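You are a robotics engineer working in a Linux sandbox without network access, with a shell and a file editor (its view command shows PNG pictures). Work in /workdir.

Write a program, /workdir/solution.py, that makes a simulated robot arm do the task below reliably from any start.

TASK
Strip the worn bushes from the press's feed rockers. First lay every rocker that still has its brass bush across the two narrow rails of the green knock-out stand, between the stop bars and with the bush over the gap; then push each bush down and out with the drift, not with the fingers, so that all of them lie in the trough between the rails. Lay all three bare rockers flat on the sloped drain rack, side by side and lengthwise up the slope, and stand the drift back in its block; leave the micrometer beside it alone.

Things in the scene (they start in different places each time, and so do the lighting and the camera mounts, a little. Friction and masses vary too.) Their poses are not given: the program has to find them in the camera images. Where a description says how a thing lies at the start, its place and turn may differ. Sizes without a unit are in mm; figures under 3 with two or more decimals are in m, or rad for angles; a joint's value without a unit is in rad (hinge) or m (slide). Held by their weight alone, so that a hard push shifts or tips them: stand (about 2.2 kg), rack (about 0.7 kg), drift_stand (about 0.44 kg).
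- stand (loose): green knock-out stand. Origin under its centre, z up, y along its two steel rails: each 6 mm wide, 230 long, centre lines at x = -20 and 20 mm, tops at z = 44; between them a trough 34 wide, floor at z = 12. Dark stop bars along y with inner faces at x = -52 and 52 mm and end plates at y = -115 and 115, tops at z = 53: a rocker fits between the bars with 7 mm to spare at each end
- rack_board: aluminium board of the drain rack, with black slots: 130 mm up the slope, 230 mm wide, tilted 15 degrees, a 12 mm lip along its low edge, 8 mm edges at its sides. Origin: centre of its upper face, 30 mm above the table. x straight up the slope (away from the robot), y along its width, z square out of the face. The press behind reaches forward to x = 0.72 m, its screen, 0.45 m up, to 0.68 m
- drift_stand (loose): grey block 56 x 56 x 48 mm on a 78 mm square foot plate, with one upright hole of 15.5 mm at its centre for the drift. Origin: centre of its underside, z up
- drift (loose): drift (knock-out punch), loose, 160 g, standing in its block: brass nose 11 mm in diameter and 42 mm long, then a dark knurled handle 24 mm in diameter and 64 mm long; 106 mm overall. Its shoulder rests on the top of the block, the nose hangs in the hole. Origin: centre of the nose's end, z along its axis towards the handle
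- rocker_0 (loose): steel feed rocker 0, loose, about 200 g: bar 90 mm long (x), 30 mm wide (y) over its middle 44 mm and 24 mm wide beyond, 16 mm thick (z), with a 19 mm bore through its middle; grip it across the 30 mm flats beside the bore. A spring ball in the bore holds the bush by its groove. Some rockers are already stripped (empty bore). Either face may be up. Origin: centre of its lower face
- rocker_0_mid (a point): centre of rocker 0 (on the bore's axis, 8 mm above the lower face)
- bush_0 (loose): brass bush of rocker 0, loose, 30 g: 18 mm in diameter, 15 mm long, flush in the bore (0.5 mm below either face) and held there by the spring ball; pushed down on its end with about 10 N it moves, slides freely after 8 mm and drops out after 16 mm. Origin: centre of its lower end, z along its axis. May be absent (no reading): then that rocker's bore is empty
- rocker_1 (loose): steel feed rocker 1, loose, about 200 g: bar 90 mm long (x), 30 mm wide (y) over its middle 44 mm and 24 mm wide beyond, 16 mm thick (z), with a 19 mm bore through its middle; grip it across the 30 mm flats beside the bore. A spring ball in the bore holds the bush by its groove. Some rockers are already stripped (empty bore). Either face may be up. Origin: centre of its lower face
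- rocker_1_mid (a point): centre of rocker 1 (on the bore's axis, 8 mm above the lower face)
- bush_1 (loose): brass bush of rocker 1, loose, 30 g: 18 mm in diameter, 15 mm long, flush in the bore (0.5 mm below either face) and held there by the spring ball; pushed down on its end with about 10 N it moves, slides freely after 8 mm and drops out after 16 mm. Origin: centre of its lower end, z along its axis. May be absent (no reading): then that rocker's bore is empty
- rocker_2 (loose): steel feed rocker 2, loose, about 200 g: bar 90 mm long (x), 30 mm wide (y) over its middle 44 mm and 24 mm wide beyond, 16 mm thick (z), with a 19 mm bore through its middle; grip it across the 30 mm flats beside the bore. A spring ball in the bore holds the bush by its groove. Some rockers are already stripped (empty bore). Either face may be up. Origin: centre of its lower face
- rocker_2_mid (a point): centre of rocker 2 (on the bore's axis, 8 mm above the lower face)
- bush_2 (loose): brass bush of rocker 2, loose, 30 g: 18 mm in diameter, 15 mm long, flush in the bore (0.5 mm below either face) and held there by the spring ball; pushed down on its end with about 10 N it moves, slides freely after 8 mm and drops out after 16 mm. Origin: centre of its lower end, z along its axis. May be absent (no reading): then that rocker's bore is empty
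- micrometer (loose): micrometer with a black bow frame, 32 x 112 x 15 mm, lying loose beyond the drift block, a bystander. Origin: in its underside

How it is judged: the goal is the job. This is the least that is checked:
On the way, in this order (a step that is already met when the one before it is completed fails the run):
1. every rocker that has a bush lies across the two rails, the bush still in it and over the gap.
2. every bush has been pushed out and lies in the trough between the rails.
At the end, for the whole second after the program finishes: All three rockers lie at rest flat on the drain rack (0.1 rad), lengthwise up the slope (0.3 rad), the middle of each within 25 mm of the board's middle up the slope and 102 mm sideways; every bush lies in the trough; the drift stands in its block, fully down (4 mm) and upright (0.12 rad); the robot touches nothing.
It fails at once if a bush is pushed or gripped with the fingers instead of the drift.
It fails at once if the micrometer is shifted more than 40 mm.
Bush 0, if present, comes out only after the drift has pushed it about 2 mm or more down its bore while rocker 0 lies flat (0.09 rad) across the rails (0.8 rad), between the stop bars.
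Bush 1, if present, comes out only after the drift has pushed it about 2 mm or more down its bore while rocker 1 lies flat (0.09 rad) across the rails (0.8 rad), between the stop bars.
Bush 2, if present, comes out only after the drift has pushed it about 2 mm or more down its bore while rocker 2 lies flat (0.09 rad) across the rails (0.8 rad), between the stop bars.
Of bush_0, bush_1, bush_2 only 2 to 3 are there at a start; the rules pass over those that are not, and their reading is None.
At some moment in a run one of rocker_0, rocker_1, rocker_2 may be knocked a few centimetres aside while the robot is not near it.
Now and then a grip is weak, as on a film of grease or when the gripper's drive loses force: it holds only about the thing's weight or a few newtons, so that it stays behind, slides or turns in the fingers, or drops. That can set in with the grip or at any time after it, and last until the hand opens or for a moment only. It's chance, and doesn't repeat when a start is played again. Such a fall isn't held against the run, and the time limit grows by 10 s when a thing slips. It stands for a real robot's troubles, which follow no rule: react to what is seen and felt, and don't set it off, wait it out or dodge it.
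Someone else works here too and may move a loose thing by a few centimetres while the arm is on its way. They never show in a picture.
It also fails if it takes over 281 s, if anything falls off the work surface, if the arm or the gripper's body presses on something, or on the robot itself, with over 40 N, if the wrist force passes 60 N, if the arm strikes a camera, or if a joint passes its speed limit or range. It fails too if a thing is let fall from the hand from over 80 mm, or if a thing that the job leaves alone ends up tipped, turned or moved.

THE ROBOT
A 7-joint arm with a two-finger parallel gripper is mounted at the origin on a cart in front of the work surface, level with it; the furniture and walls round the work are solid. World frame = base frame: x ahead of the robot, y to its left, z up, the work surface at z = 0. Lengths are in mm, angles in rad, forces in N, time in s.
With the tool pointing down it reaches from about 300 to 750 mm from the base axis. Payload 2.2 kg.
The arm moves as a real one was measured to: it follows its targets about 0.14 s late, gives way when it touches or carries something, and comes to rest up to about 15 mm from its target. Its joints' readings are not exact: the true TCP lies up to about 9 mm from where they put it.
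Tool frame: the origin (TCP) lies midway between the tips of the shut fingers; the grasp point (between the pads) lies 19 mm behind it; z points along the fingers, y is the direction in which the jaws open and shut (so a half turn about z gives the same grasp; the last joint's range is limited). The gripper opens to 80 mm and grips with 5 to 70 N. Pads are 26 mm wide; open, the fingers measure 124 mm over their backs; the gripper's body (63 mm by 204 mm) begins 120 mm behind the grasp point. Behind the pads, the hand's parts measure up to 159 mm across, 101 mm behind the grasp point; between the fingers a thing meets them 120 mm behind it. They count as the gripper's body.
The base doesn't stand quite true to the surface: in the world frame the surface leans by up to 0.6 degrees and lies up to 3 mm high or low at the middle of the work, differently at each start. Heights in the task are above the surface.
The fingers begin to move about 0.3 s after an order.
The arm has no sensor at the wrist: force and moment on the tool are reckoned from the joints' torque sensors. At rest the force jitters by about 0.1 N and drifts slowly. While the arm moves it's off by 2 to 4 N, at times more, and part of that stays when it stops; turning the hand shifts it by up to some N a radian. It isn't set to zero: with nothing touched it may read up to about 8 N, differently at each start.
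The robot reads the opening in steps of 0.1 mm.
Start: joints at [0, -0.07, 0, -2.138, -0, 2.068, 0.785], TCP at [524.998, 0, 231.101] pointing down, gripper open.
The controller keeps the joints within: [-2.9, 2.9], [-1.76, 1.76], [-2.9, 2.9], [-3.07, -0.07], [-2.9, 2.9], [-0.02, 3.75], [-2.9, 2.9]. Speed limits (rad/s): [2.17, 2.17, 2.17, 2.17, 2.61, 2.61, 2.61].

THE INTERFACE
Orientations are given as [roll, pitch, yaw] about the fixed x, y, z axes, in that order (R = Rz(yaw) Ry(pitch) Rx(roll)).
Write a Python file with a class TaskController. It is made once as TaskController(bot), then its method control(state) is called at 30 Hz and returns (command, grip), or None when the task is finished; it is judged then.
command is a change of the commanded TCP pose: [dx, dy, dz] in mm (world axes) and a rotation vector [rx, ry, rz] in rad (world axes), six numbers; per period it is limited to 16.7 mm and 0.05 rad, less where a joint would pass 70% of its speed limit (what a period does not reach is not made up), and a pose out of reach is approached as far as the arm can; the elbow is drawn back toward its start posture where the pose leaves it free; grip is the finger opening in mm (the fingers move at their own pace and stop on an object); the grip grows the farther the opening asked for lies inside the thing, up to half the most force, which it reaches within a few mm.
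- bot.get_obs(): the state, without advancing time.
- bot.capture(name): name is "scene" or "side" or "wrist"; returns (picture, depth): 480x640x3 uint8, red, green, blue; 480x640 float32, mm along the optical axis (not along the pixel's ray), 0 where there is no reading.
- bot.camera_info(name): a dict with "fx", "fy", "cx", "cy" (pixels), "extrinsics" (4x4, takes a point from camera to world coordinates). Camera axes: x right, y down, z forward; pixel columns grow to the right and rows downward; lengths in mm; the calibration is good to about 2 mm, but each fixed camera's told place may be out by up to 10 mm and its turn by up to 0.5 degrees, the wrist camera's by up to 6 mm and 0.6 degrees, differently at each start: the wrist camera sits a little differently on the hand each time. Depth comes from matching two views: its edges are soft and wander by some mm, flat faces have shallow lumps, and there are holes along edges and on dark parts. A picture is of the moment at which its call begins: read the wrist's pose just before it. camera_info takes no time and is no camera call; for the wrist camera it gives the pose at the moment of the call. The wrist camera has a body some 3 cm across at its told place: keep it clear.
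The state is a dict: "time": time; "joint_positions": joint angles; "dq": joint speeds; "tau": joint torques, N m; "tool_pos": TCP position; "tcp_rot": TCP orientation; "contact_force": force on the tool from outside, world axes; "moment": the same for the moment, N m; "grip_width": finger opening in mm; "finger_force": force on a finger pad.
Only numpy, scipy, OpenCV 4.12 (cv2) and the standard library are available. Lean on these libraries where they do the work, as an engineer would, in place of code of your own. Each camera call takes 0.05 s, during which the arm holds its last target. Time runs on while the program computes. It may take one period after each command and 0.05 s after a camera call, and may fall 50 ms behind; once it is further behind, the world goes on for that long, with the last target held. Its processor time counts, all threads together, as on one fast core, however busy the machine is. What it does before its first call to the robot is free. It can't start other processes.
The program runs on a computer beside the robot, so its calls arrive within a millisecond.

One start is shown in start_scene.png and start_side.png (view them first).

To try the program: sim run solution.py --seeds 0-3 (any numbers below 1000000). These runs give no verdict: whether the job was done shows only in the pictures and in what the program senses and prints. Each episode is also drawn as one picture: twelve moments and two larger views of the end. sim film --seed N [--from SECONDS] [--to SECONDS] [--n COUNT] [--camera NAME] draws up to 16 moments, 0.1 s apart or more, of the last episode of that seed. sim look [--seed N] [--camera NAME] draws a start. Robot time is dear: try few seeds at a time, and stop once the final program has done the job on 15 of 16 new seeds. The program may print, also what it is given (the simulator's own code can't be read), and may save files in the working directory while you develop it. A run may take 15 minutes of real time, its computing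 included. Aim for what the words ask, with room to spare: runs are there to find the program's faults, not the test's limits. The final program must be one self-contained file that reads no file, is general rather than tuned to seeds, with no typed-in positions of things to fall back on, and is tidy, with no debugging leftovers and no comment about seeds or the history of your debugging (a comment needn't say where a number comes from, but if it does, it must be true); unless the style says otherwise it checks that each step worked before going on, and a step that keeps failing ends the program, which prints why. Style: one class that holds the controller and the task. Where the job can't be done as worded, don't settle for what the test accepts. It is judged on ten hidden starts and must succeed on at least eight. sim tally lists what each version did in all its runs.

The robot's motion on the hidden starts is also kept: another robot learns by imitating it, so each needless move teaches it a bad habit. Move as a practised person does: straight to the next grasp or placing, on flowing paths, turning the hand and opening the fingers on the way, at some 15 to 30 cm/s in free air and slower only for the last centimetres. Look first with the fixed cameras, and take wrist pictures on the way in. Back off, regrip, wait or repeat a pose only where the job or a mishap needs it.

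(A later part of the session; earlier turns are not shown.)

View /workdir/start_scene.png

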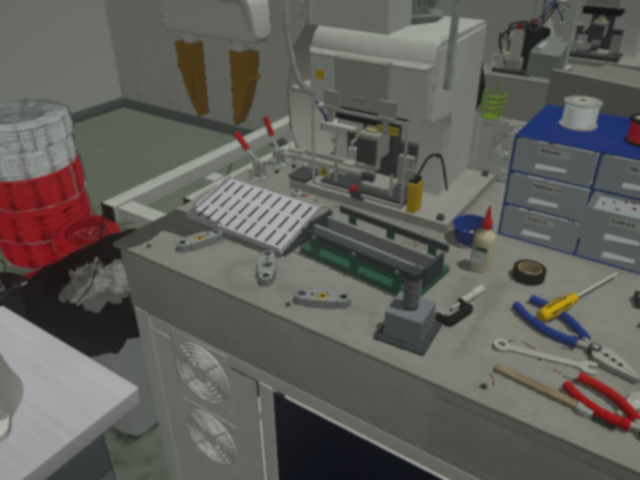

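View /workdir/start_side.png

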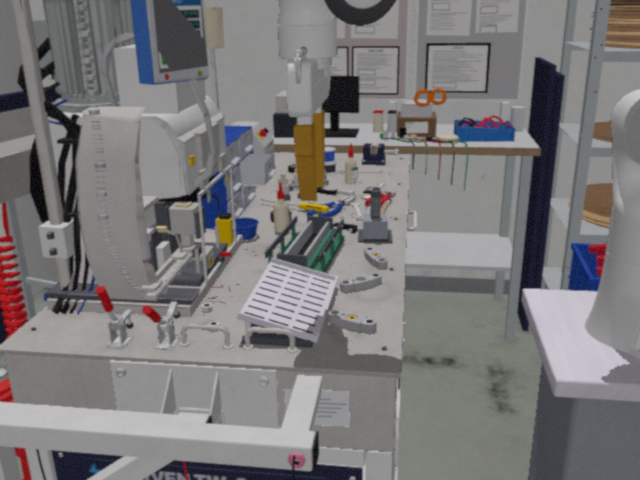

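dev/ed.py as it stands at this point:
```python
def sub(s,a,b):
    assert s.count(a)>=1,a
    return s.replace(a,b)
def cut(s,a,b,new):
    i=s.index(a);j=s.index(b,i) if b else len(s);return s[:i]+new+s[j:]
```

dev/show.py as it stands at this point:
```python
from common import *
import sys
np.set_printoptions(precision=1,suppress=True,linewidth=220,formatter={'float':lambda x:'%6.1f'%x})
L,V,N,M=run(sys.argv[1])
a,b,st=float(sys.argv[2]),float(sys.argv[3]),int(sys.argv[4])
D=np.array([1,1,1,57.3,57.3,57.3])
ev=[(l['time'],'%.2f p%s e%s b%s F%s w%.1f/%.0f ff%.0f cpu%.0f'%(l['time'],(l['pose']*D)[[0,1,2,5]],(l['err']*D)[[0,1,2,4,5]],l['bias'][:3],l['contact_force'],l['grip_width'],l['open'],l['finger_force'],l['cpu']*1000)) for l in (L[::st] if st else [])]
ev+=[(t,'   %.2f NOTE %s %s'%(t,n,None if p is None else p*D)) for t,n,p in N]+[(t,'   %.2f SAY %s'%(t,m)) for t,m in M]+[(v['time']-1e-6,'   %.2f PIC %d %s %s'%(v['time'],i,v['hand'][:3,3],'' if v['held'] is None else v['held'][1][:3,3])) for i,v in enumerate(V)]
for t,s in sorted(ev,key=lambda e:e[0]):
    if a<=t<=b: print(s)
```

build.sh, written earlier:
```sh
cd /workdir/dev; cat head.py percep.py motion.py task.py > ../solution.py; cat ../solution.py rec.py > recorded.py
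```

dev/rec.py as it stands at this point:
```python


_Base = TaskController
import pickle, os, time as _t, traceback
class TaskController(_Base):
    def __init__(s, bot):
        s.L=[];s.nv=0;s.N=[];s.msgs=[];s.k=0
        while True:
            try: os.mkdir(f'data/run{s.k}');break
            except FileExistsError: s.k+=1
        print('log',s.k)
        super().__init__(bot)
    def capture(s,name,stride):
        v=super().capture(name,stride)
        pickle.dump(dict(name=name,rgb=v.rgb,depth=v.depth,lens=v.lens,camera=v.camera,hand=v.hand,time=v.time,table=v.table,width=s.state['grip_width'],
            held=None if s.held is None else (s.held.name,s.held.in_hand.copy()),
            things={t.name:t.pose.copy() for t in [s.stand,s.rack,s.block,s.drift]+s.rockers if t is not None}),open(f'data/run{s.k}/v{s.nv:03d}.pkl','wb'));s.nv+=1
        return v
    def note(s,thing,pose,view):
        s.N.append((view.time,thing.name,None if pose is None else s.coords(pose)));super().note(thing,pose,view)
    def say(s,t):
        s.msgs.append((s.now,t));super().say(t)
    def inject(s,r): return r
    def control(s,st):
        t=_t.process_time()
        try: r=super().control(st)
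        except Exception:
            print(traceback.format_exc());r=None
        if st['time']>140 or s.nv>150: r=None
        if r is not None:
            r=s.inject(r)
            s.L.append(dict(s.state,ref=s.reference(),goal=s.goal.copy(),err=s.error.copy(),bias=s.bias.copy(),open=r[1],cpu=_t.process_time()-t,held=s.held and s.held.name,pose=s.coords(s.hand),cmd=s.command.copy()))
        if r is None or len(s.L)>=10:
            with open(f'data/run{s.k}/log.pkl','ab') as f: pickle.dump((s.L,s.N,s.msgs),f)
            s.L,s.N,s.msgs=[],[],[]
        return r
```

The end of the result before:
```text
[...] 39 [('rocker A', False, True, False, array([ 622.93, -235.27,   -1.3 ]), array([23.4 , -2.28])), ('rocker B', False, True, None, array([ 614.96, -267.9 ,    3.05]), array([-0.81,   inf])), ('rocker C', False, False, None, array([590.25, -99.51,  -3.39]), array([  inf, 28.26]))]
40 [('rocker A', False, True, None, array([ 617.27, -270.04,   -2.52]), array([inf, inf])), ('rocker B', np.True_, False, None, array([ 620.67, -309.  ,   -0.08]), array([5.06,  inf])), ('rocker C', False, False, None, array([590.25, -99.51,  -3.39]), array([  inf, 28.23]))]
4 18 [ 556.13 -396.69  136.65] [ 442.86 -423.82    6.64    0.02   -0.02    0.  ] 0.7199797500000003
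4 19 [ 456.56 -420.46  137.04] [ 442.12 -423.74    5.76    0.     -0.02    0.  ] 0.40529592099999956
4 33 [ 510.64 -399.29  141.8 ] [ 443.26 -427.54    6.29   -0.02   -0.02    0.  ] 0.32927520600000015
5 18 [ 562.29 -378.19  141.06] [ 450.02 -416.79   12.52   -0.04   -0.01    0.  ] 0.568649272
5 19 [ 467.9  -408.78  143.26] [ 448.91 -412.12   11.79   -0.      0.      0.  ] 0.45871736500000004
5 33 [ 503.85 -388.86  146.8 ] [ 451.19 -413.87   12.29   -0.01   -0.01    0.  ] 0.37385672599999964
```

```bash
cd /workdir/dev; python3 - <<'EOF'
from ed import *
r=open('rec.py').read()
r=sub(r,"    def inject(s,r): return r\n","""    def inject(s,r):
        if not hasattr(s,'plan'):
            s.plan=list(eval(open('data/inject.txt').read()).get(s.k,[]));s.until=-1
        if s.plan and s.held is not None and s.now>s.until+1:
            h=s.hand[:3,3];L=lambda t:s.local(t.pose,h)
            env=dict(s=s,h=h,np=np,held=s.held,drift=s.held is s.drift,st=L(s.stand),rk=L(s.rack),bl=L(s.block))
            if eval(s.plan[0][0],env):
                s.until=s.now+s.plan[0][1];s.w=s.held.width+s.plan[0][2];print('   inject',s.now,s.plan.pop(0))
        return (r[0],s.w) if s.now<s.until else r
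""")
r=sub(r,"st['time']>140 or s.nv>150","st['time']>170 or s.nv>200")
open('rec.py','w').write(r)
EOF
cat > ../data/inject.txt <<'EOF'
{6:[("not drift and held.bush and h[2]>70 and st[0]>-110",0.4,1.5),("drift and h[2]>120 and np.hypot(*bl[:2])>15",0.4,1.5)],
 7:[("drift and s.rockers[0].bush and s.pushed is not None and h[2]>120",0.4,1.5),("not drift and held.bush is False and h[2]>75 and abs(rk[1])<190 and s.stowed() and not any(r.bush for r in s.rockers)",0.4,1.5)]}
EOF
sh build.sh; cd ..; time sim run dev/recorded.py --seeds 5-6
```

```text
seed 5: ran (87.34 s, 2.26 s of it while the program computed)
  peaks (forces smoothed over 0.04 s; joint_speed as a share of its limit): {'wrist_N': 6.7, 'joint_speed': 0.5}; upsets: ['rocker_2 knocked at 59.4 s']
  printed:
    log 7
       6.4 s  rocker A lies on the stand
      12.9 s  rocker B lies on the stand
      18.6 s  rocker C lies on the rack
      25.9 s  pushed the drift through rocker B
       inject 26.325 ('drift and s.rockers[0].bush and s.pushed is not None and h[2]>120', 0.4, 1.5)
      27.2 s  the drift slipped out of the fingers
      39.3 s  cannot find the drift
      49.4 s  cannot find the drift
      59.5 s  cannot find the drift
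      69.0 s  cannot find the drift
      79.0 s  cannot find the drift
      85.9 s  cannot find the drift
      85.9 s  giving up at search (the drift): it keeps failing
seed 6: ran (69.19 s, 0.19 s of it while the program computed)
  peaks (forces smoothed over 0.04 s; joint_speed as a share of its limit): {'wrist_N': 4.81, 'joint_speed': 0.52}; upsets: ['rocker_0 knocked at 20.4 s']
  printed:
    log 6
       inject 4.0083 ('not drift and held.bush and h[2]>70 and st[0]>-110', 0.4, 1.5)
       4.9 s  rocker A slipped out of the fingers
       5.3 s  found rocker A
      10.8 s  rocker B lies on the stand
      17.8 s  rocker C lies on the stand
      22.3 s  weak grip on the drift
       inject 24.375 ('drift and h[2]>120 and np.hypot(*bl[:2])>15', 0.4, 1.5)
      25.2 s  the drift slipped out of the fingers
      25.7 s  found the drift
      35.2 s  the block is not where it was
      38.2 s  found the block
      42.6 s  the block is not where it was
      45.6 s  found the block
      50.0 s  the block is not where it was
      53.0 s  found the block
      57.4 s  the block is not where it was
      60.4 s  found the block
      64.8 s  the block is not where it was
      67.8 s  found the block
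      67.8 s  giving up at stow drift (the drift): it keeps failing
seed 5 drawn, picture: /workdir/pics/film_24_5.png
seed 6 drawn, picture: /workdir/pics/film_24_6.png
2 run

real	9m47.477s
user	0m0.073s
sys	0m0.009s
```

View /workdir/pics/film_24_5.png

View /workdir/pics/film_24_6.png

```bash
cd /workdir/dev; python3 show.py 7 25 40 0; python3 show.py 6 3.9 7 0; python3 show.py 6 21 39 6
```

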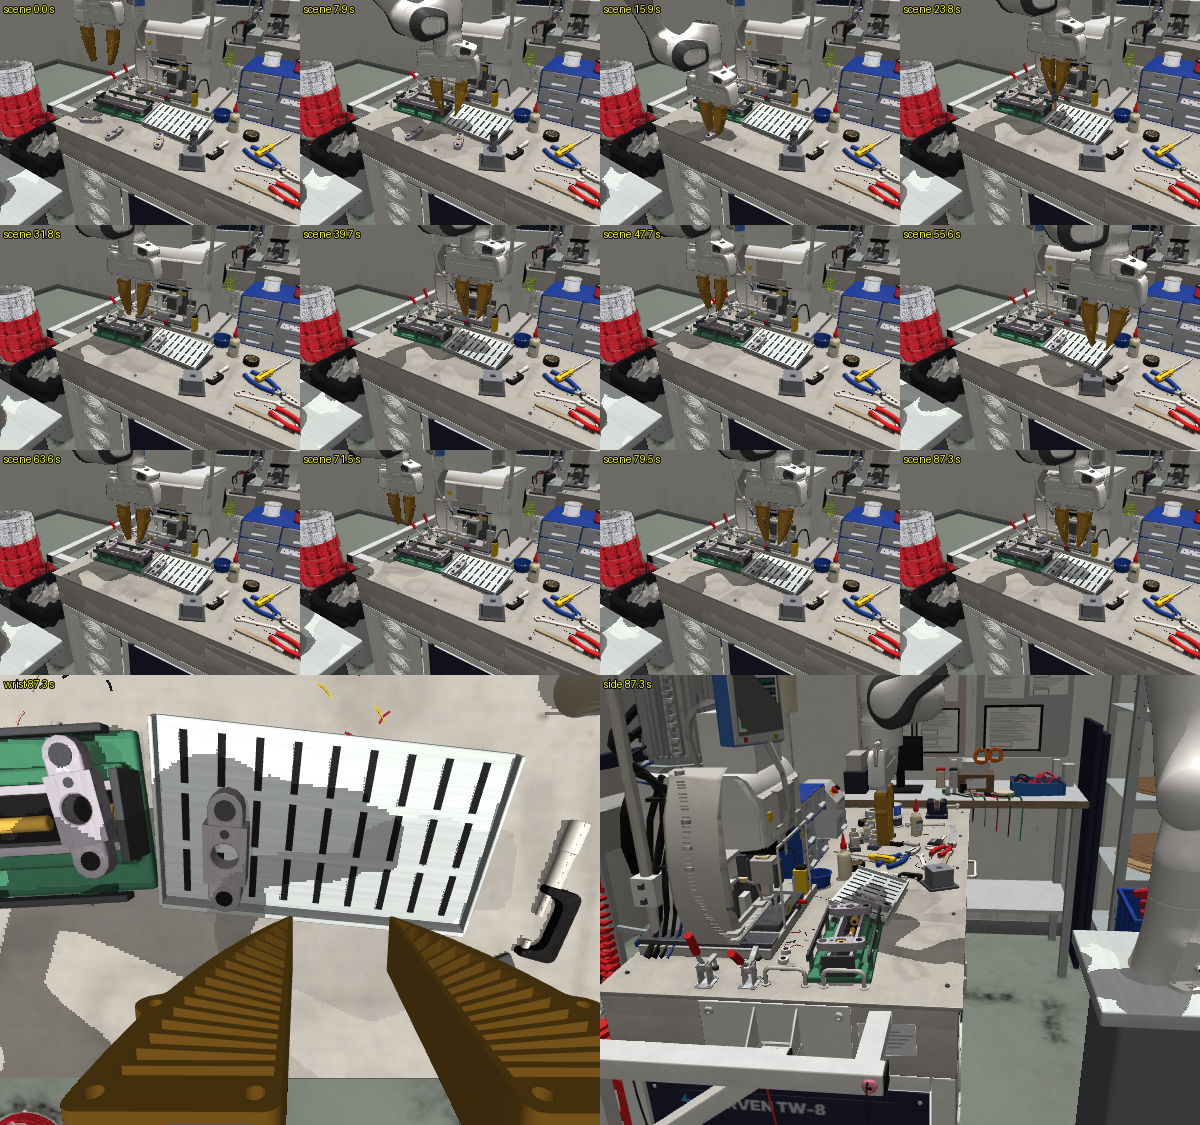

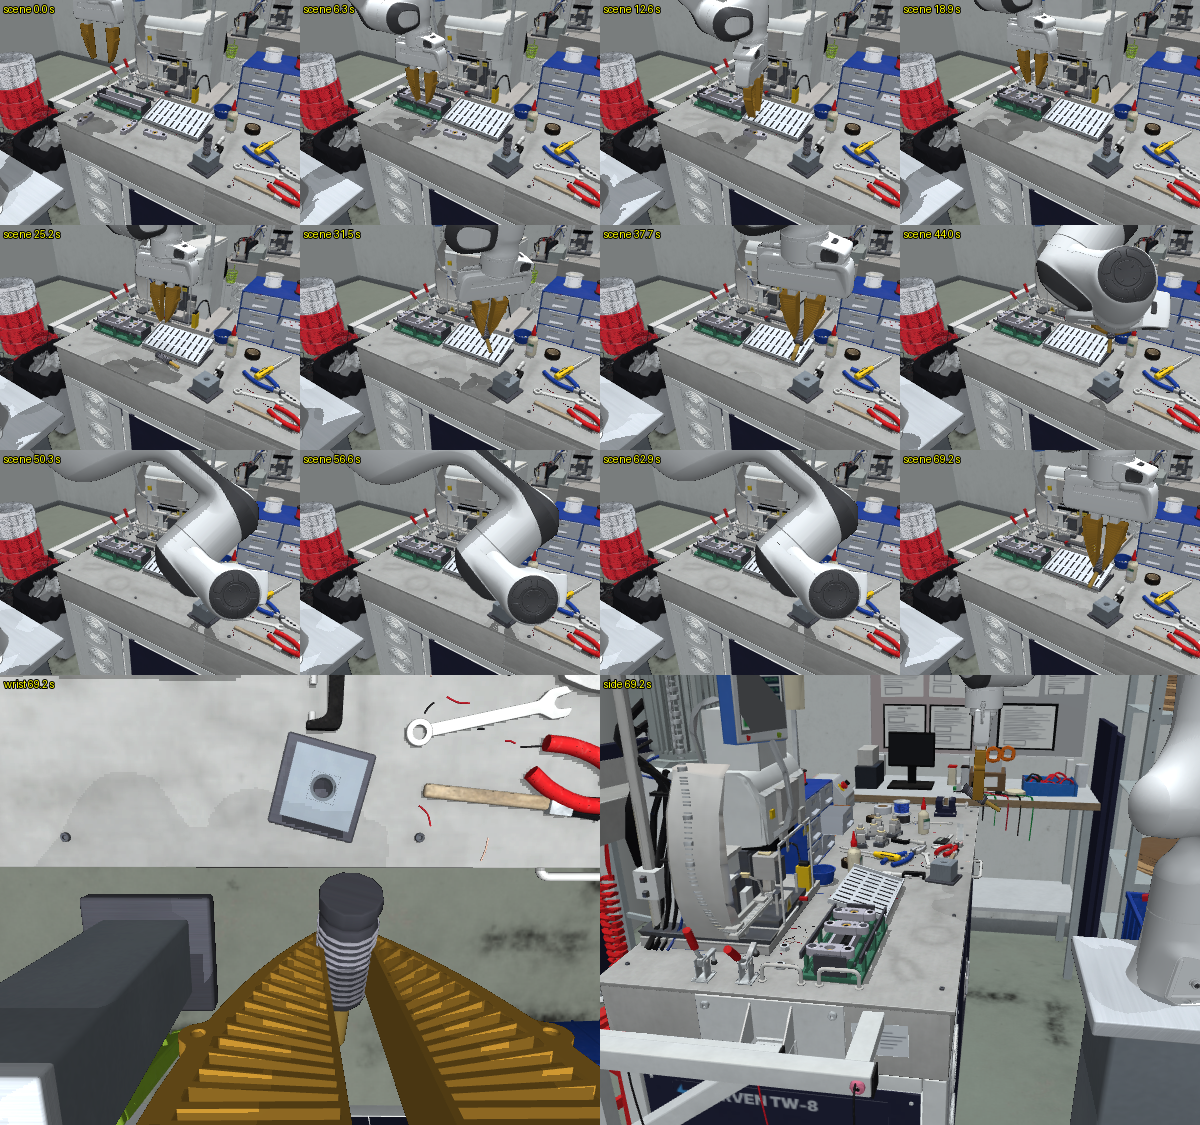

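```text
   25.88 SAY pushed the drift through rocker B
   26.27 PIC 24 [ 609.3  -89.7  122.2] [  -1.5    0.0  -66.2]
   26.27 NOTE the stand [ 604.0  -22.6    2.2   -0.0   -0.5    3.0]
   26.27 NOTE rocker A [ 601.0   41.1   62.4    0.0   -0.5    1.9]
   26.27 NOTE rocker B [ 606.8  -88.4   62.1   -0.0   -0.5    2.7]
   26.69 PIC 25 [ 609.4  -61.7  154.9] [  -0.8    0.0  -66.2]
   26.69 NOTE the stand [ 604.1  -22.5    2.2    0.0   -0.5    2.9]
   26.69 NOTE rocker A [ 600.8   41.0   62.4    0.0   -0.5    2.9]
   26.69 NOTE rocker B [ 607.6  -88.1   62.8   -0.0   -0.5    3.6]
   26.88 PIC 26 [ 609.6  -21.9  154.9] [  -0.6    0.0  -66.2]
   26.88 NOTE the block None
   27.19 SAY the drift slipped out of the fingers
   27.66 PIC 27 [ 592.0   13.9  169.8] 
   27.66 NOTE the stand [ 604.4  -22.5    2.8    0.1   -0.5    3.1]
   27.66 NOTE rocker A [ 600.8   45.9   63.1    0.0   -0.5    7.9]
   27.66 NOTE rocker B [ 607.7  -87.5   62.9    0.1   -0.5    2.7]
   27.66 NOTE the block None
   27.66 NOTE the drift None
   28.12 PIC 28 [ 595.5   22.6  159.8] 
   28.12 NOTE the stand [ 604.4  -22.1    2.9    0.0   -0.5    3.1]
   28.12 NOTE rocker A [ 600.8   46.9   63.3    0.0   -0.5    7.0]
   28.12 NOTE rocker B [ 608.0  -86.9   62.9    0.0   -0.5    3.3]
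   28.12 NOTE the block None
   28.12 NOTE the drift None
   28.18 PIC 29 [ 596.5   23.3  157.0] 
   28.23 PIC 30 [ 597.2   23.7  154.9] 
   30.35 PIC 31 [ 461.3 -376.7  151.7] 
   30.35 NOTE the rack [ 589.0 -279.2   28.3   -0.1  -15.1   -5.6]
   30.35 NOTE the block [ 442.5 -411.6   -0.5   -0.2   -0.1   26.0]
   30.35 NOTE rocker C [ 578.6 -206.1   39.7   -0.1  -15.1   -5.6]
   30.35 NOTE the block [ 442.6 -411.8   -0.5   -0.2   -0.1   26.5]
   30.35 NOTE the drift None
   32.90 PIC 32 [ 597.4   98.2  148.7] 
   32.90 NOTE the stand [ 604.6  -20.8    3.3    0.1   -0.6    3.1]
   32.90 NOTE rocker A [ 601.1   47.4   63.6    0.1   -0.6    6.4]
   32.90 NOTE the block None
   32.90 NOTE the drift None
   35.62 PIC 33 [ 403.1 -398.1  151.2] 
   35.62 NOTE the block [ 441.9 -412.1   -0.8   -0.1   -0.1   27.3]
   35.62 NOTE the block [ 441.9 -412.2   -0.8   -0.1   -0.1   27.0]
   35.62 NOTE the drift None
   37.83 PIC 34 [ 552.7   -9.9  149.2] 
   37.83 NOTE the stand [ 603.8  -22.1    2.7    0.0   -0.5    3.0]
   37.83 NOTE rocker A [ 600.5   46.2   62.9    0.0   -0.5    7.9]
   37.83 NOTE rocker B [ 607.4  -87.3   62.8    0.0   -0.5    2.9]
   37.83 NOTE the block None
   37.83 NOTE the drift None
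   39.34 PIC 35 [ 557.4 -263.9  152.0] 
   39.34 NOTE the rack [ 595.1 -276.0   30.7   -0.1  -15.3   -5.9]
   39.34 NOTE the block None
   39.34 NOTE rocker B [ 605.8  -90.1   60.7   -0.1   -0.3    3.3]
   39.34 NOTE rocker C [ 580.2 -206.0   41.3   -0.2  -15.3   -5.3]
   39.34 NOTE the block None
   39.34 NOTE the drift None
   39.34 SAY cannot find the drift
   39.61 PIC 36 [ 559.1 -271.0  155.2] 
   39.61 NOTE the rack [ 595.1 -276.2   30.7   -0.1  -15.3   -5.8]
   39.61 NOTE the block None
   39.61 NOTE rocker B [ 606.1  -90.3   60.7   -0.1   -0.3    3.5]
   39.61 NOTE rocker C [ 580.0 -206.0   41.1   -0.2  -15.3   -5.5]
   39.61 NOTE the block None
   39.61 NOTE the drift None
   3.96 PIC 7 [ 490.0   42.5   95.8] [   0.8    0.0   13.4]
   3.96 NOTE the stand [ 600.0  -17.3    3.6   -0.0    0.1   -1.4]
   4.24 PIC 8 [ 556.9   44.2   91.6] [   1.1    0.0   13.3]
   4.24 NOTE the stand [ 600.5  -18.4    3.8   -0.0    0.1   -1.3]
   4.39 PIC 9 [ 583.2   46.2   90.5] [   0.9    0.0   13.3]
   4.39 NOTE the stand [ 600.8  -18.9    3.8   -0.0    0.1   -1.3]
   4.51 PIC 10 [ 596.6   46.8   90.0] [   0.7    0.0   12.1]
   4.51 NOTE the stand [ 600.8  -18.6    3.7   -0.0    0.1   -1.3]
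   4.89 SAY rocker A slipped out of the fingers
   5.29 PIC 11 [ 602.9   45.6   68.6] 
   5.29 NOTE the stand [ 600.9  -18.8    3.9   -0.0    0.1   -1.3]
   5.29 NOTE rocker A [ 599.4   51.0   64.2   -0.0    0.1   -3.0]
   5.29 SAY found rocker A
   6.11 PIC 12 [ 545.3  -46.1   90.2] 
   6.56 PIC 13 [ 490.4 -127.9   90.5] 
   6.56 NOTE rocker B [ 482.3 -137.8   20.4   -0.1    0.2   -0.5]
21.19 p[ 442.9 -456.4   91.7    0.1] e[  -1.4    0.1   -1.1   -0.2   -0.1] b[   4.9   -0.5    2.6] F[  -1.6    1.1   -0.9] w42.0/13 ff0 cpu2
21.39 p[ 442.6 -456.0   77.6    0.1] e[  -1.1   -0.3   -0.9   -0.2   -0.1] b[   4.1   -0.8    1.9] F[  -0.4    2.2    0.7] w42.0/13 ff0 cpu3
21.59 p[ 442.4 -456.3   75.2   -0.0] e[  -0.8    0.0   -0.1   -0.0    0.0] b[   2.6   -0.7    1.1] F[  -1.0    2.6    1.1] w35.9/13 ff0 cpu2
21.79 p[ 442.7 -456.2   75.0   -0.1] e[  -1.2   -0.1    0.1    0.1    0.1] b[   1.3   -0.8    1.1] F[  -1.0    1.7    2.4] w20.2/13 ff35 cpu3
21.99 p[ 443.0 -456.4   75.8   -0.1] e[  -1.4    0.2   -0.3    0.2    0.1] b[   0.3   -0.8    1.1] F[  -0.7    2.8   -1.4] w22.3/13 ff8 cpu3
22.19 p[ 443.8 -456.9   84.1   -0.0] e[  -2.2    0.6    6.0    0.5    0.0] b[  -1.7   -0.4    3.9] F[  -0.8    2.7    0.6] w22.2/13 ff7 cpu5
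   22.29 SAY weak grip on the drift
22.39 p[ 442.6 -456.1   84.0    0.1] e[  -1.0   -0.2   -2.1    0.3   -0.1] b[  -3.0   -0.2    5.3] F[  -1.1    1.5    1.0] w22.2/32 ff7 cpu3
22.59 p[ 440.7 -455.3   77.5    0.2] e[   0.8   -0.9   -2.4    0.1   -0.2] b[  -2.5   -1.4    0.7] F[  -1.7    1.8   -0.7] w22.3/32 ff7 cpu4
22.79 p[ 440.8 -454.9   75.1    0.3] e[   0.8   -1.4   -0.0    0.1   -0.3] b[  -1.6   -2.9   -0.1] F[  -0.7    3.3   -1.0] w31.6/32 ff0 cpu2
22.99 p[ 440.8 -455.5   75.2    0.3] e[   0.8   -0.8   -0.1    0.1   -0.3] b[  -0.6   -4.1   -0.2] F[  -1.3    2.7    0.2] w32.0/13 ff0 cpu2
23.19 p[ 440.9 -455.4   75.2    0.3] e[   0.6   -0.9   -0.1    0.1   -0.3] b[   0.3   -5.3   -0.3] F[  -0.7    1.9    0.3] w32.0/13 ff0 cpu2
23.39 p[ 440.9 -455.6   75.1    0.2] e[   0.7   -0.7   -0.0    0.1   -0.2] b[   1.2   -6.3   -0.3] F[  -1.3    1.4    1.3] w20.3/13 ff35 cpu2
23.59 p[ 441.3 -456.0   75.6    0.2] e[   0.2   -0.3   -0.5    0.1   -0.2] b[   1.8   -6.9   -0.1] F[  -1.5    1.8   -0.8] w20.2/13 ff35 cpu4
23.79 p[ 443.1 -457.8   86.0    0.2] e[  -1.5    1.5    3.6   -0.0   -0.2] b[   1.5   -6.6    0.1] F[  -1.3    3.1   -2.6] w20.2/13 ff35 cpu2
   23.96 PIC 25 [ 444.1 -458.7  115.3] [   0.6    0.0  -64.0]
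   23.96 NOTE the stand None
24.04 p[ 443.5 -458.0  130.3    0.1] e[  -1.9    1.8    2.0    0.3   -0.1] b[   1.0   -6.1    0.9] F[  -0.3    0.5   -0.2] w20.2/13 ff35 cpu149
24.24 p[ 446.1 -451.8  153.0    0.1] e[  -2.9   -0.4    2.5    0.3   -0.1] b[   0.2   -6.3    2.3] F[  -0.8   -0.2   -0.5] w20.2/13 ff35 cpu10
24.44 p[ 454.6 -436.8  153.6   -0.0] e[  -3.3    3.0    3.4    0.2    0.0] b[  -0.8   -5.8    3.0] F[  -1.9    0.2   -2.5] w20.2/26 ff35 cpu10
24.64 p[ 467.9 -403.2  154.2    0.0] e[  -4.7    1.4    2.5   -0.1   -0.0] b[  -1.3   -5.5    3.4] F[   0.4    0.8   -1.0] w20.2/26 ff35 cpu10
   24.74 PIC 26 [ 475.0 -382.5  154.4] [  -1.2    0.0  -63.2]
   24.74 NOTE the stand None
24.89 p[ 486.1 -349.0  155.4    0.1] e[  -2.6    3.2    0.8   -0.1   -0.1] b[  -1.7   -5.3    3.6] F[  -1.4    0.3    0.4] w25.5/13 ff0 cpu8
   24.96 PIC 27 [ 493.3 -331.2  155.7] [  -1.6    0.0  -63.5]
   24.96 NOTE the block [ 442.4 -457.6    5.6   -0.4    0.3  -14.4]
25.14 p[ 510.1 -281.5  156.9    0.2] e[  -3.7   -1.0   -0.0   -0.2   -0.2] b[  -2.2   -5.3    3.6] F[  -0.5    2.4    0.0] w23.3/13 ff0 cpu9
   25.18 PIC 28 [ 512.5 -274.3  157.7] [  -1.6    0.0  -63.5]
   25.23 SAY the drift slipped out of the fingers
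25.39 p[ 524.8 -239.2  159.4    0.1] e[  -0.4    3.7   -0.9   -0.1   -0.1] b[  -3.3   -3.9    3.1] F[   0.2    3.2    0.1] w13.1/44 ff0 cpu4
25.59 p[ 524.5 -234.5  172.7   -0.0] e[   0.3   -0.1    0.0    0.0    0.0] b[  -3.8   -4.0    2.7] F[  -0.5    1.8   -1.6] w16.4/44 ff0 cpu4
   25.69 PIC 29 [ 522.9 -236.4  187.5] 
   25.69 NOTE the rack [ 604.3 -273.4   33.9   -0.3  -14.8   -1.8]
   25.69 NOTE rocker B [ 596.9  -86.4   63.6   -0.3    0.3   -1.9]
   25.69 NOTE rocker C [ 597.4  -22.1   63.3   -0.3    0.3   -0.7]
   25.69 NOTE the block [ 443.9 -457.0    5.7   -0.3    0.2  -15.2]
   25.69 NOTE the drift [ 488.2 -341.1   17.0  105.8   86.7  180.0]
   25.69 SAY found the drift
25.89 p[ 524.3 -235.9  215.0   -0.1] e[   0.5    1.1    1.4    0.1    0.3] b[  -3.8   -3.1    3.4] F[  -1.1    1.4   -1.1] w42.7/42 ff0 cpu4
26.09 p[ 521.8 -235.8  223.3    1.9] e[   2.5   -0.2   -0.2    0.4    0.4] b[  -1.7   -2.7    5.1] F[  -1.3    1.6    0.4] w43.9/42 ff0 cpu4
26.29 p[ 518.8 -239.7  214.1    7.3] e[   4.0    0.4   -1.0    0.2    0.4] b[   1.4   -2.7    4.2] F[  -2.0    0.7    0.7] w42.0/42 ff0 cpu5
26.49 p[ 517.9 -245.0  197.2   15.6] e[   2.7    0.7    1.0    0.1    0.4] b[   2.8   -2.5    4.5] F[  -2.3    1.9    0.4] w42.0/42 ff0 cpu6
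26.69 p[ 516.3 -251.2  179.5   25.7] e[   1.7    0.8    0.3    0.3    0.4] b[   3.7   -2.1    4.6] F[  -2.2    2.4    1.5] w42.0/42 ff0 cpu4
26.89 p[ 513.4 -257.8  159.7   36.9] e[   1.8    0.6   -0.3   -0.2    0.5] b[   4.5   -1.9    4.7] F[  -5.5    1.6   -0.4] w42.0/42 ff0 cpu4
   26.96 PIC 30 [ 515.0 -260.8  153.7] 
   26.96 NOTE the block None
   26.96 NOTE the drift [ 488.9 -341.0   16.4  179.3   89.9 -105.5]
27.14 p[ 513.6 -266.1  135.3   49.7] e[  -2.1    0.5   -1.0    0.2    1.5] b[   3.5   -1.7    4.4] F[  -3.1    2.3    0.5] w42.0/42 ff0 cpu3
27.34 p[ 511.2 -270.5  114.3   60.9] e[  -2.2   -0.9    2.4   -0.0    0.3] b[   2.1   -0.7    4.4] F[  -6.2    1.4    0.2] w42.0/42 ff0 cpu3
27.54 p[ 510.4 -278.8   99.8   68.7] e[  -3.6    3.2    3.0   -0.0    0.6] b[   0.7   -0.5    5.9] F[  -6.8    0.9    1.3] w42.0/42 ff0 cpu3
27.74 p[ 504.9 -277.3   81.7   74.2] e[   0.7   -1.1   -1.4   -0.3   -0.1] b[   0.4   -0.4    6.5] F[  -8.8    0.7    0.1] w42.0/42 ff0 cpu3
27.94 p[ 503.2 -278.2   56.4   75.7] e[   2.1   -1.0   -1.9   -0.3   -0.3] b[   0.9   -0.7    4.8] F[  -7.6   -0.8   -0.4] w42.0/42 ff0 cpu4
28.14 p[ 502.9 -277.9   37.2   75.8] e[   2.4   -1.2   -0.9   -0.4   -0.3] b[   2.8   -1.9    4.8] F[  -6.7   -1.5    1.3] w42.0/42 ff0 cpu6
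28.34 p[ 502.4 -277.2   22.1   75.7] e[   2.9   -1.9   -1.2   -0.4   -0.2] b[   4.6   -2.8    3.7] F[  -6.1    0.3   -0.4] w42.0/13 ff0 cpu4
28.54 p[ 505.2 -279.4   16.6   75.4] e[   0.1    0.3   -4.2   -0.2   -0.1] b[   6.3   -3.8    0.5] F[  -8.4   -0.7    3.5] w42.0/13 ff2 cpu4
28.74 p[ 505.7 -279.7   13.3   75.5] e[  -0.4    0.6   -1.0   -0.1   -0.2] b[   5.7   -3.3   -3.5] F[  -7.4   -2.1   -1.0] w29.6/13 ff0 cpu1
28.94 p[ 505.8 -279.7   11.3   75.6] e[  -0.5    0.6    1.0   -0.1   -0.4] b[   5.6   -2.3    0.7] F[  -8.4   -1.6   -2.2] w19.4/13 ff35 cpu3
29.14 p[ 507.4 -279.7   14.2   75.0] e[  -2.1    0.5    1.5    0.2    0.0] b[   5.1   -2.0    1.2] F[  -7.8   -2.9   -3.9] w19.4/13 ff35 cpu6
29.34 p[ 509.1 -281.5   40.2   74.9] e[  -3.9    2.3    2.2    0.1    0.2] b[   4.6   -1.8    1.6] F[  -7.6    0.5   -3.6] w19.4/13 ff35 cpu4
29.54 p[ 510.9 -282.4   85.1   74.8] e[  -5.6    3.3    0.7    0.3    0.2] b[   3.8   -1.4    1.7] F[  -7.0   -0.0   -2.1] w19.4/13 ff35 cpu3
29.74 p[ 508.4 -281.5  127.1   74.9] e[  -3.1    2.4    1.6    0.3    0.1] b[   2.9   -0.7    2.0] F[  -7.9   -1.3   -0.7] w19.4/13 ff35 cpu7
29.94 p[ 505.7 -280.5  151.6   74.8] e[  -0.5    1.0    2.2    0.3    0.1] b[   1.6    0.8    4.0] F[  -8.4   -0.1   -0.7] w19.4/13 ff35 cpu6
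30.14 p[ 504.1 -281.1  154.1   74.3] e[   0.2   -1.2    2.1    0.0    0.0] b[   1.1    0.1    6.3] F[  -6.5   -0.6   -0.7] w19.4/13 ff35 cpu9
30.34 p[ 501.1 -288.1  155.7   72.6] e[   1.3    0.2    0.6   -0.3    0.2] b[   2.3   -0.2    7.8] F[  -6.5   -0.9   -1.8] w19.4/13 ff35 cpu10
30.54 p[ 498.3 -295.6  155.8   70.4] e[   1.6   -0.5    0.5   -0.3    0.1] b[   3.5   -0.5    8.3] F[  -7.6   -0.6   -3.5] w19.4/13 ff35 cpu7
30.74 p[ 494.5 -306.0  157.5   67.4] e[   2.0   -0.5   -1.1   -0.2    0.1] b[   5.0   -0.6    7.9] F[  -5.9    0.4   -0.4] w19.4/13 ff35 cpu6
30.94 p[ 490.4 -318.2  158.6   63.9] e[   2.0   -0.9   -2.1    0.0    0.0] b[   6.5   -1.3    6.7] F[  -5.9    1.6   -0.9] w19.4/13 ff35 cpu7
31.14 p[ 486.7 -333.1  157.0   60.0] e[   1.2   -0.1   -0.4    0.1    0.1] b[   7.4   -1.5    6.0] F[  -5.9    0.8   -2.1] w19.4/13 ff35 cpu10
   31.21 PIC 31 [ 485.0 -337.9  157.1] [ -57.3    0.0  -27.3]
   31.21 NOTE the block None
31.39 p[ 482.3 -350.7  157.6   54.7] e[  -0.4   -1.5   -0.8   -0.2   -0.0] b[   7.9   -1.4    5.5] F[  -4.9    2.3   -2.7] w19.4/13 ff35 cpu6
31.59 p[ 474.1 -371.7  157.1   50.0] e[   2.8    3.7   -0.2   -0.1    0.2] b[   8.6   -1.6    5.4] F[  -6.0   -1.0   -1.2] w19.4/13 ff35 cpu9
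   31.62 PIC 32 [ 473.7 -374.4  157.0] [ -55.3    0.0  -25.0]
   31.62 NOTE the block None
31.84 p[ 472.5 -383.0  157.7   44.7] e[  -1.6   -4.6   -0.6   -0.6   -0.1] b[   8.9   -2.8    5.8] F[  -2.3    6.0    1.0] w19.4/13 ff35 cpu6
   32.04 PIC 33 [ 462.3 -407.0  155.0] [ -55.5    0.0  -24.8]
   32.04 NOTE the block None
32.09 p[ 462.9 -407.5  155.2   39.1] e[   2.0    1.4    2.0   -0.5    0.2] b[   9.9   -1.5    6.0] F[  -4.2    1.9    2.0] w19.4/13 ff35 cpu77
32.29 p[ 462.6 -418.5  158.5   35.7] e[  -2.0   -1.1   -1.1   -0.5   -0.1] b[   8.5   -3.4    6.0] F[  -2.8    4.2    1.5] w19.4/13 ff35 cpu6
32.49 p[ 455.2 -433.4  155.1   31.9] e[   1.6    2.0    2.4   -0.4    0.2] b[  10.7   -1.1    7.6] F[  -3.1    3.4    1.0] w19.4/13 ff35 cpu7
32.69 p[ 455.4 -441.3  157.2   29.7] e[  -1.7    0.4    0.3   -0.6   -0.2] b[   9.3   -1.4    8.4] F[  -2.4    2.7    1.3] w19.4/13 ff35 cpu8
   32.76 PIC 34 [ 453.5 -445.6  155.5] [ -55.3    0.0  -25.1]
   32.76 NOTE the block None
32.94 p[ 451.8 -450.1  146.9   27.1] e[  -0.8    0.7    1.3   -0.5   -0.1] b[   9.1   -0.1    9.9] F[  -3.0    1.5    1.1] w19.4/13 ff35 cpu10
33.14 p[ 451.3 -453.4  141.2   26.1] e[  -1.4    0.3    0.4   -0.4   -0.2] b[   7.0    0.0   10.3] F[  -2.1    3.3    0.4] w19.4/13 ff35 cpu7
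   33.17 PIC 35 [ 451.0 -453.9  141.0] [ -55.6    0.0  -24.5]
   33.17 NOTE the block None
33.39 p[ 451.5 -453.6  142.3   25.9] e[  -1.7   -0.3   -0.6    0.0   -0.1] b[   5.6    0.3   10.5] F[  -2.0    2.7    2.9] w19.4/13 ff35 cpu10
   33.59 PIC 36 [ 451.5 -453.9  143.3] [ -55.5    0.0  -24.7]
   33.59 NOTE the block None
33.64 p[ 451.1 -454.3  143.1   25.7] e[  -1.3    0.4   -1.5    0.3    0.1] b[   3.0   -0.1    8.6] F[  -2.8    2.0    2.4] w19.4/13 ff35 cpu71
33.84 p[ 451.6 -454.0  143.1   25.8] e[  -1.8    0.0   -1.4    0.4    0.2] b[   1.1    0.2    6.8] F[  -2.7    1.4    4.1] w19.4/13 ff35 cpu9
   34.01 PIC 37 [ 450.8 -454.1  142.6] [ -55.5    0.0  -24.8]
   34.01 NOTE the block None
34.09 p[ 450.5 -454.1  142.5   26.1] e[  -0.7    0.2   -0.8    0.4    0.1] b[  -0.5    0.4    5.5] F[  -1.1    2.5    3.6] w19.4/13 ff35 cpu29
34.29 p[ 450.2 -454.0  142.0   26.4] e[  -0.4    0.1   -0.4    0.3   -0.0] b[  -0.9    0.5    4.8] F[  -0.2    2.7    2.5] w19.4/13 ff35 cpu8
   34.42 PIC 38 [ 450.1 -454.0  141.7] [ -55.4    0.0  -25.1]
   34.42 NOTE the block None
34.54 p[ 449.9 -454.1  141.4   26.9] e[  -0.2    0.2    0.2    0.5   -0.1] b[  -1.4    0.6    4.8] F[  -0.8    3.1    2.6] w19.4/13 ff35 cpu10
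34.74 p[ 450.1 -453.9  141.5   26.8] e[  -0.4   -0.1    0.1    0.4   -0.2] b[  -1.8    0.7    5.1] F[  -2.3    3.8    2.1] w19.4/13 ff35 cpu11
   34.84 PIC 39 [ 449.9 -453.8  141.9] [ -55.6    0.0  -24.5]
   34.84 NOTE the block None
34.99 p[ 449.2 -453.8  142.3   26.5] e[   0.5   -0.1   -0.6    0.2   -0.0] b[  -1.7    0.6    4.6] F[  -3.4    2.2    0.2] w19.4/13 ff35 cpu7
   35.16 SAY the block is not where it was
35.19 p[ 449.4 -453.4  141.8   26.5] e[   0.3   -0.6   -0.2    0.1   -0.1] b[  -1.1    0.1    4.1] F[  -3.5    3.2    0.9] w19.4/13 ff35 cpu2
35.39 p[ 449.7 -453.1  142.9   26.0] e[  -0.1   -0.9   -0.3    0.2   -0.0] b[  -1.1   -0.6    3.7] F[  -2.8    4.0   -0.2] w19.4/13 ff35 cpu4
   35.42 PIC 40 [ 449.7 -453.3  143.5] [ -55.5    0.0  -24.8]
   35.42 NOTE the block None
   35.42 NOTE rocker B [ 589.4  -86.3   57.3    4.9   -0.4   -0.8]
   35.42 NOTE rocker C [ 589.8  -22.5   56.6    7.4    1.4   -0.6]
35.64 p[ 450.5 -455.1  157.1   26.0] e[  -0.9    1.1    1.6    0.2    0.1] b[  -1.2   -0.4    4.9] F[  -2.9    0.6    1.8] w19.4/13 ff35 cpu2
35.84 p[ 450.7 -455.7  182.4   26.2] e[  -1.1    1.7   -0.3    0.2    0.1] b[  -1.6   -0.0    4.8] F[  -1.6    4.0    1.1] w19.4/13 ff35 cpu4
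36.04 p[ 449.1 -456.5  207.3   26.0] e[  -0.1    2.4    2.1    0.1    0.1] b[  -1.8    1.3    6.0] F[  -3.9    3.1    1.6] w19.4/13 ff35 cpu2
36.24 p[ 445.4 -455.6  218.1   25.1] e[   0.5    1.5   -0.4    0.4   -0.3] b[  -1.9    4.0    6.3] F[  -2.5    2.1    0.8] w19.4/13 ff35 cpu5
36.44 p[ 439.7 -455.9  216.4   22.9] e[   0.6    1.6    1.3    0.3   -0.2] b[  -0.8    5.9    7.6] F[  -2.0    2.3    1.8] w19.4/13 ff35 cpu3
36.64 p[ 433.0 -455.1  218.1   20.6] e[  -0.3    0.4   -0.4    0.1   -0.2] b[  -0.7    7.0    7.8] F[   1.1    1.8    1.4] w19.4/13 ff35 cpu4
36.84 p[ 423.2 -454.4  217.7   17.6] e[   0.2   -0.5    0.0   -0.1   -0.3] b[  -0.8    6.5    7.7] F[  -0.5    1.9   -0.1] w19.4/13 ff35 cpu4
37.04 p[ 413.1 -453.9  217.7   14.3] e[   0.1   -1.5   -0.0   -0.2   -0.3] b[  -0.7    5.8    7.6] F[   0.0    3.2   -0.3] w19.4/13 ff35 cpu3
37.24 p[ 402.3 -453.8  218.1   10.9] e[   0.4   -1.9   -0.4   -0.2   -0.3] b[  -0.5    4.2    7.4] F[   0.6    1.1   -0.7] w19.4/13 ff35 cpu4
37.44 p[ 391.1 -453.6  216.2    7.7] e[   1.5   -2.5    1.5   -0.1   -0.1] b[   0.8    1.7    8.3] F[  -0.6    1.5    1.4] w19.4/13 ff35 cpu2
37.64 p[ 381.0 -452.5  219.7    4.9] e[   2.7   -4.0   -2.0    0.0   -0.1] b[   2.3   -1.8    7.9] F[  -0.7    1.8   -0.9] w19.4/13 ff35 cpu4
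37.84 p[ 375.4 -453.7  218.9    2.5] e[   1.1   -3.0   -1.2    0.2   -0.1] b[   4.8   -5.3    5.2] F[   0.5    3.4   -1.7] w19.4/13 ff35 cpu2
38.04 p[ 371.7 -456.9  217.7    0.8] e[  -0.2    0.0    0.0    0.3   -0.0] b[   5.4   -7.1    5.2] F[   1.4    1.1   -0.6] w19.4/13 ff35 cpu3
   38.17 PIC 41 [ 370.4 -456.5  217.5] [ -55.5    0.0  -24.8]
   38.17 NOTE the block [ 438.1 -457.2    4.2   -0.5    0.5  -13.1]
   38.17 SAY found the block
   38.26 PIC 42 [ 370.1 -456.3  217.8] [ -55.5    0.0  -24.8]
   38.26 NOTE the block [ 437.8 -458.0    4.2   -0.5    0.5  -15.3]
38.34 p[ 370.6 -457.1  218.1   -0.0] e[  -1.6    0.2   -0.4    0.2    0.0] b[   4.1   -7.3    5.1] F[  -0.6    1.0   -1.3] w19.4/13 ff35 cpu36
38.54 p[ 370.7 -459.3  217.2   -0.1] e[  -0.5    2.3   -0.6   -0.6    0.5] b[   3.1   -6.0    4.8] F[  -1.9    2.7   -0.5] w19.4/13 ff35 cpu5
   38.61 PIC 43 [ 373.9 -460.3  216.3] [ -55.5    0.0  -24.5]
   38.61 NOTE the block [ 437.7 -457.5    4.1   -0.5    0.5  -16.2]
38.79 p[ 379.0 -460.3  208.2    1.8] e[  -4.0    2.9    4.1   -0.6    0.3] b[  -1.0   -2.9    6.9] F[  -1.7    1.9   -2.5] w19.4/13 ff35 cpu7
38.99 p[ 384.2 -458.6  206.4    4.0] e[  -2.8    1.5    0.3   -0.2    0.2] b[  -4.2   -0.3    8.6] F[  -2.7    3.2    0.8] w19.4/13 ff35 cpu6
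```

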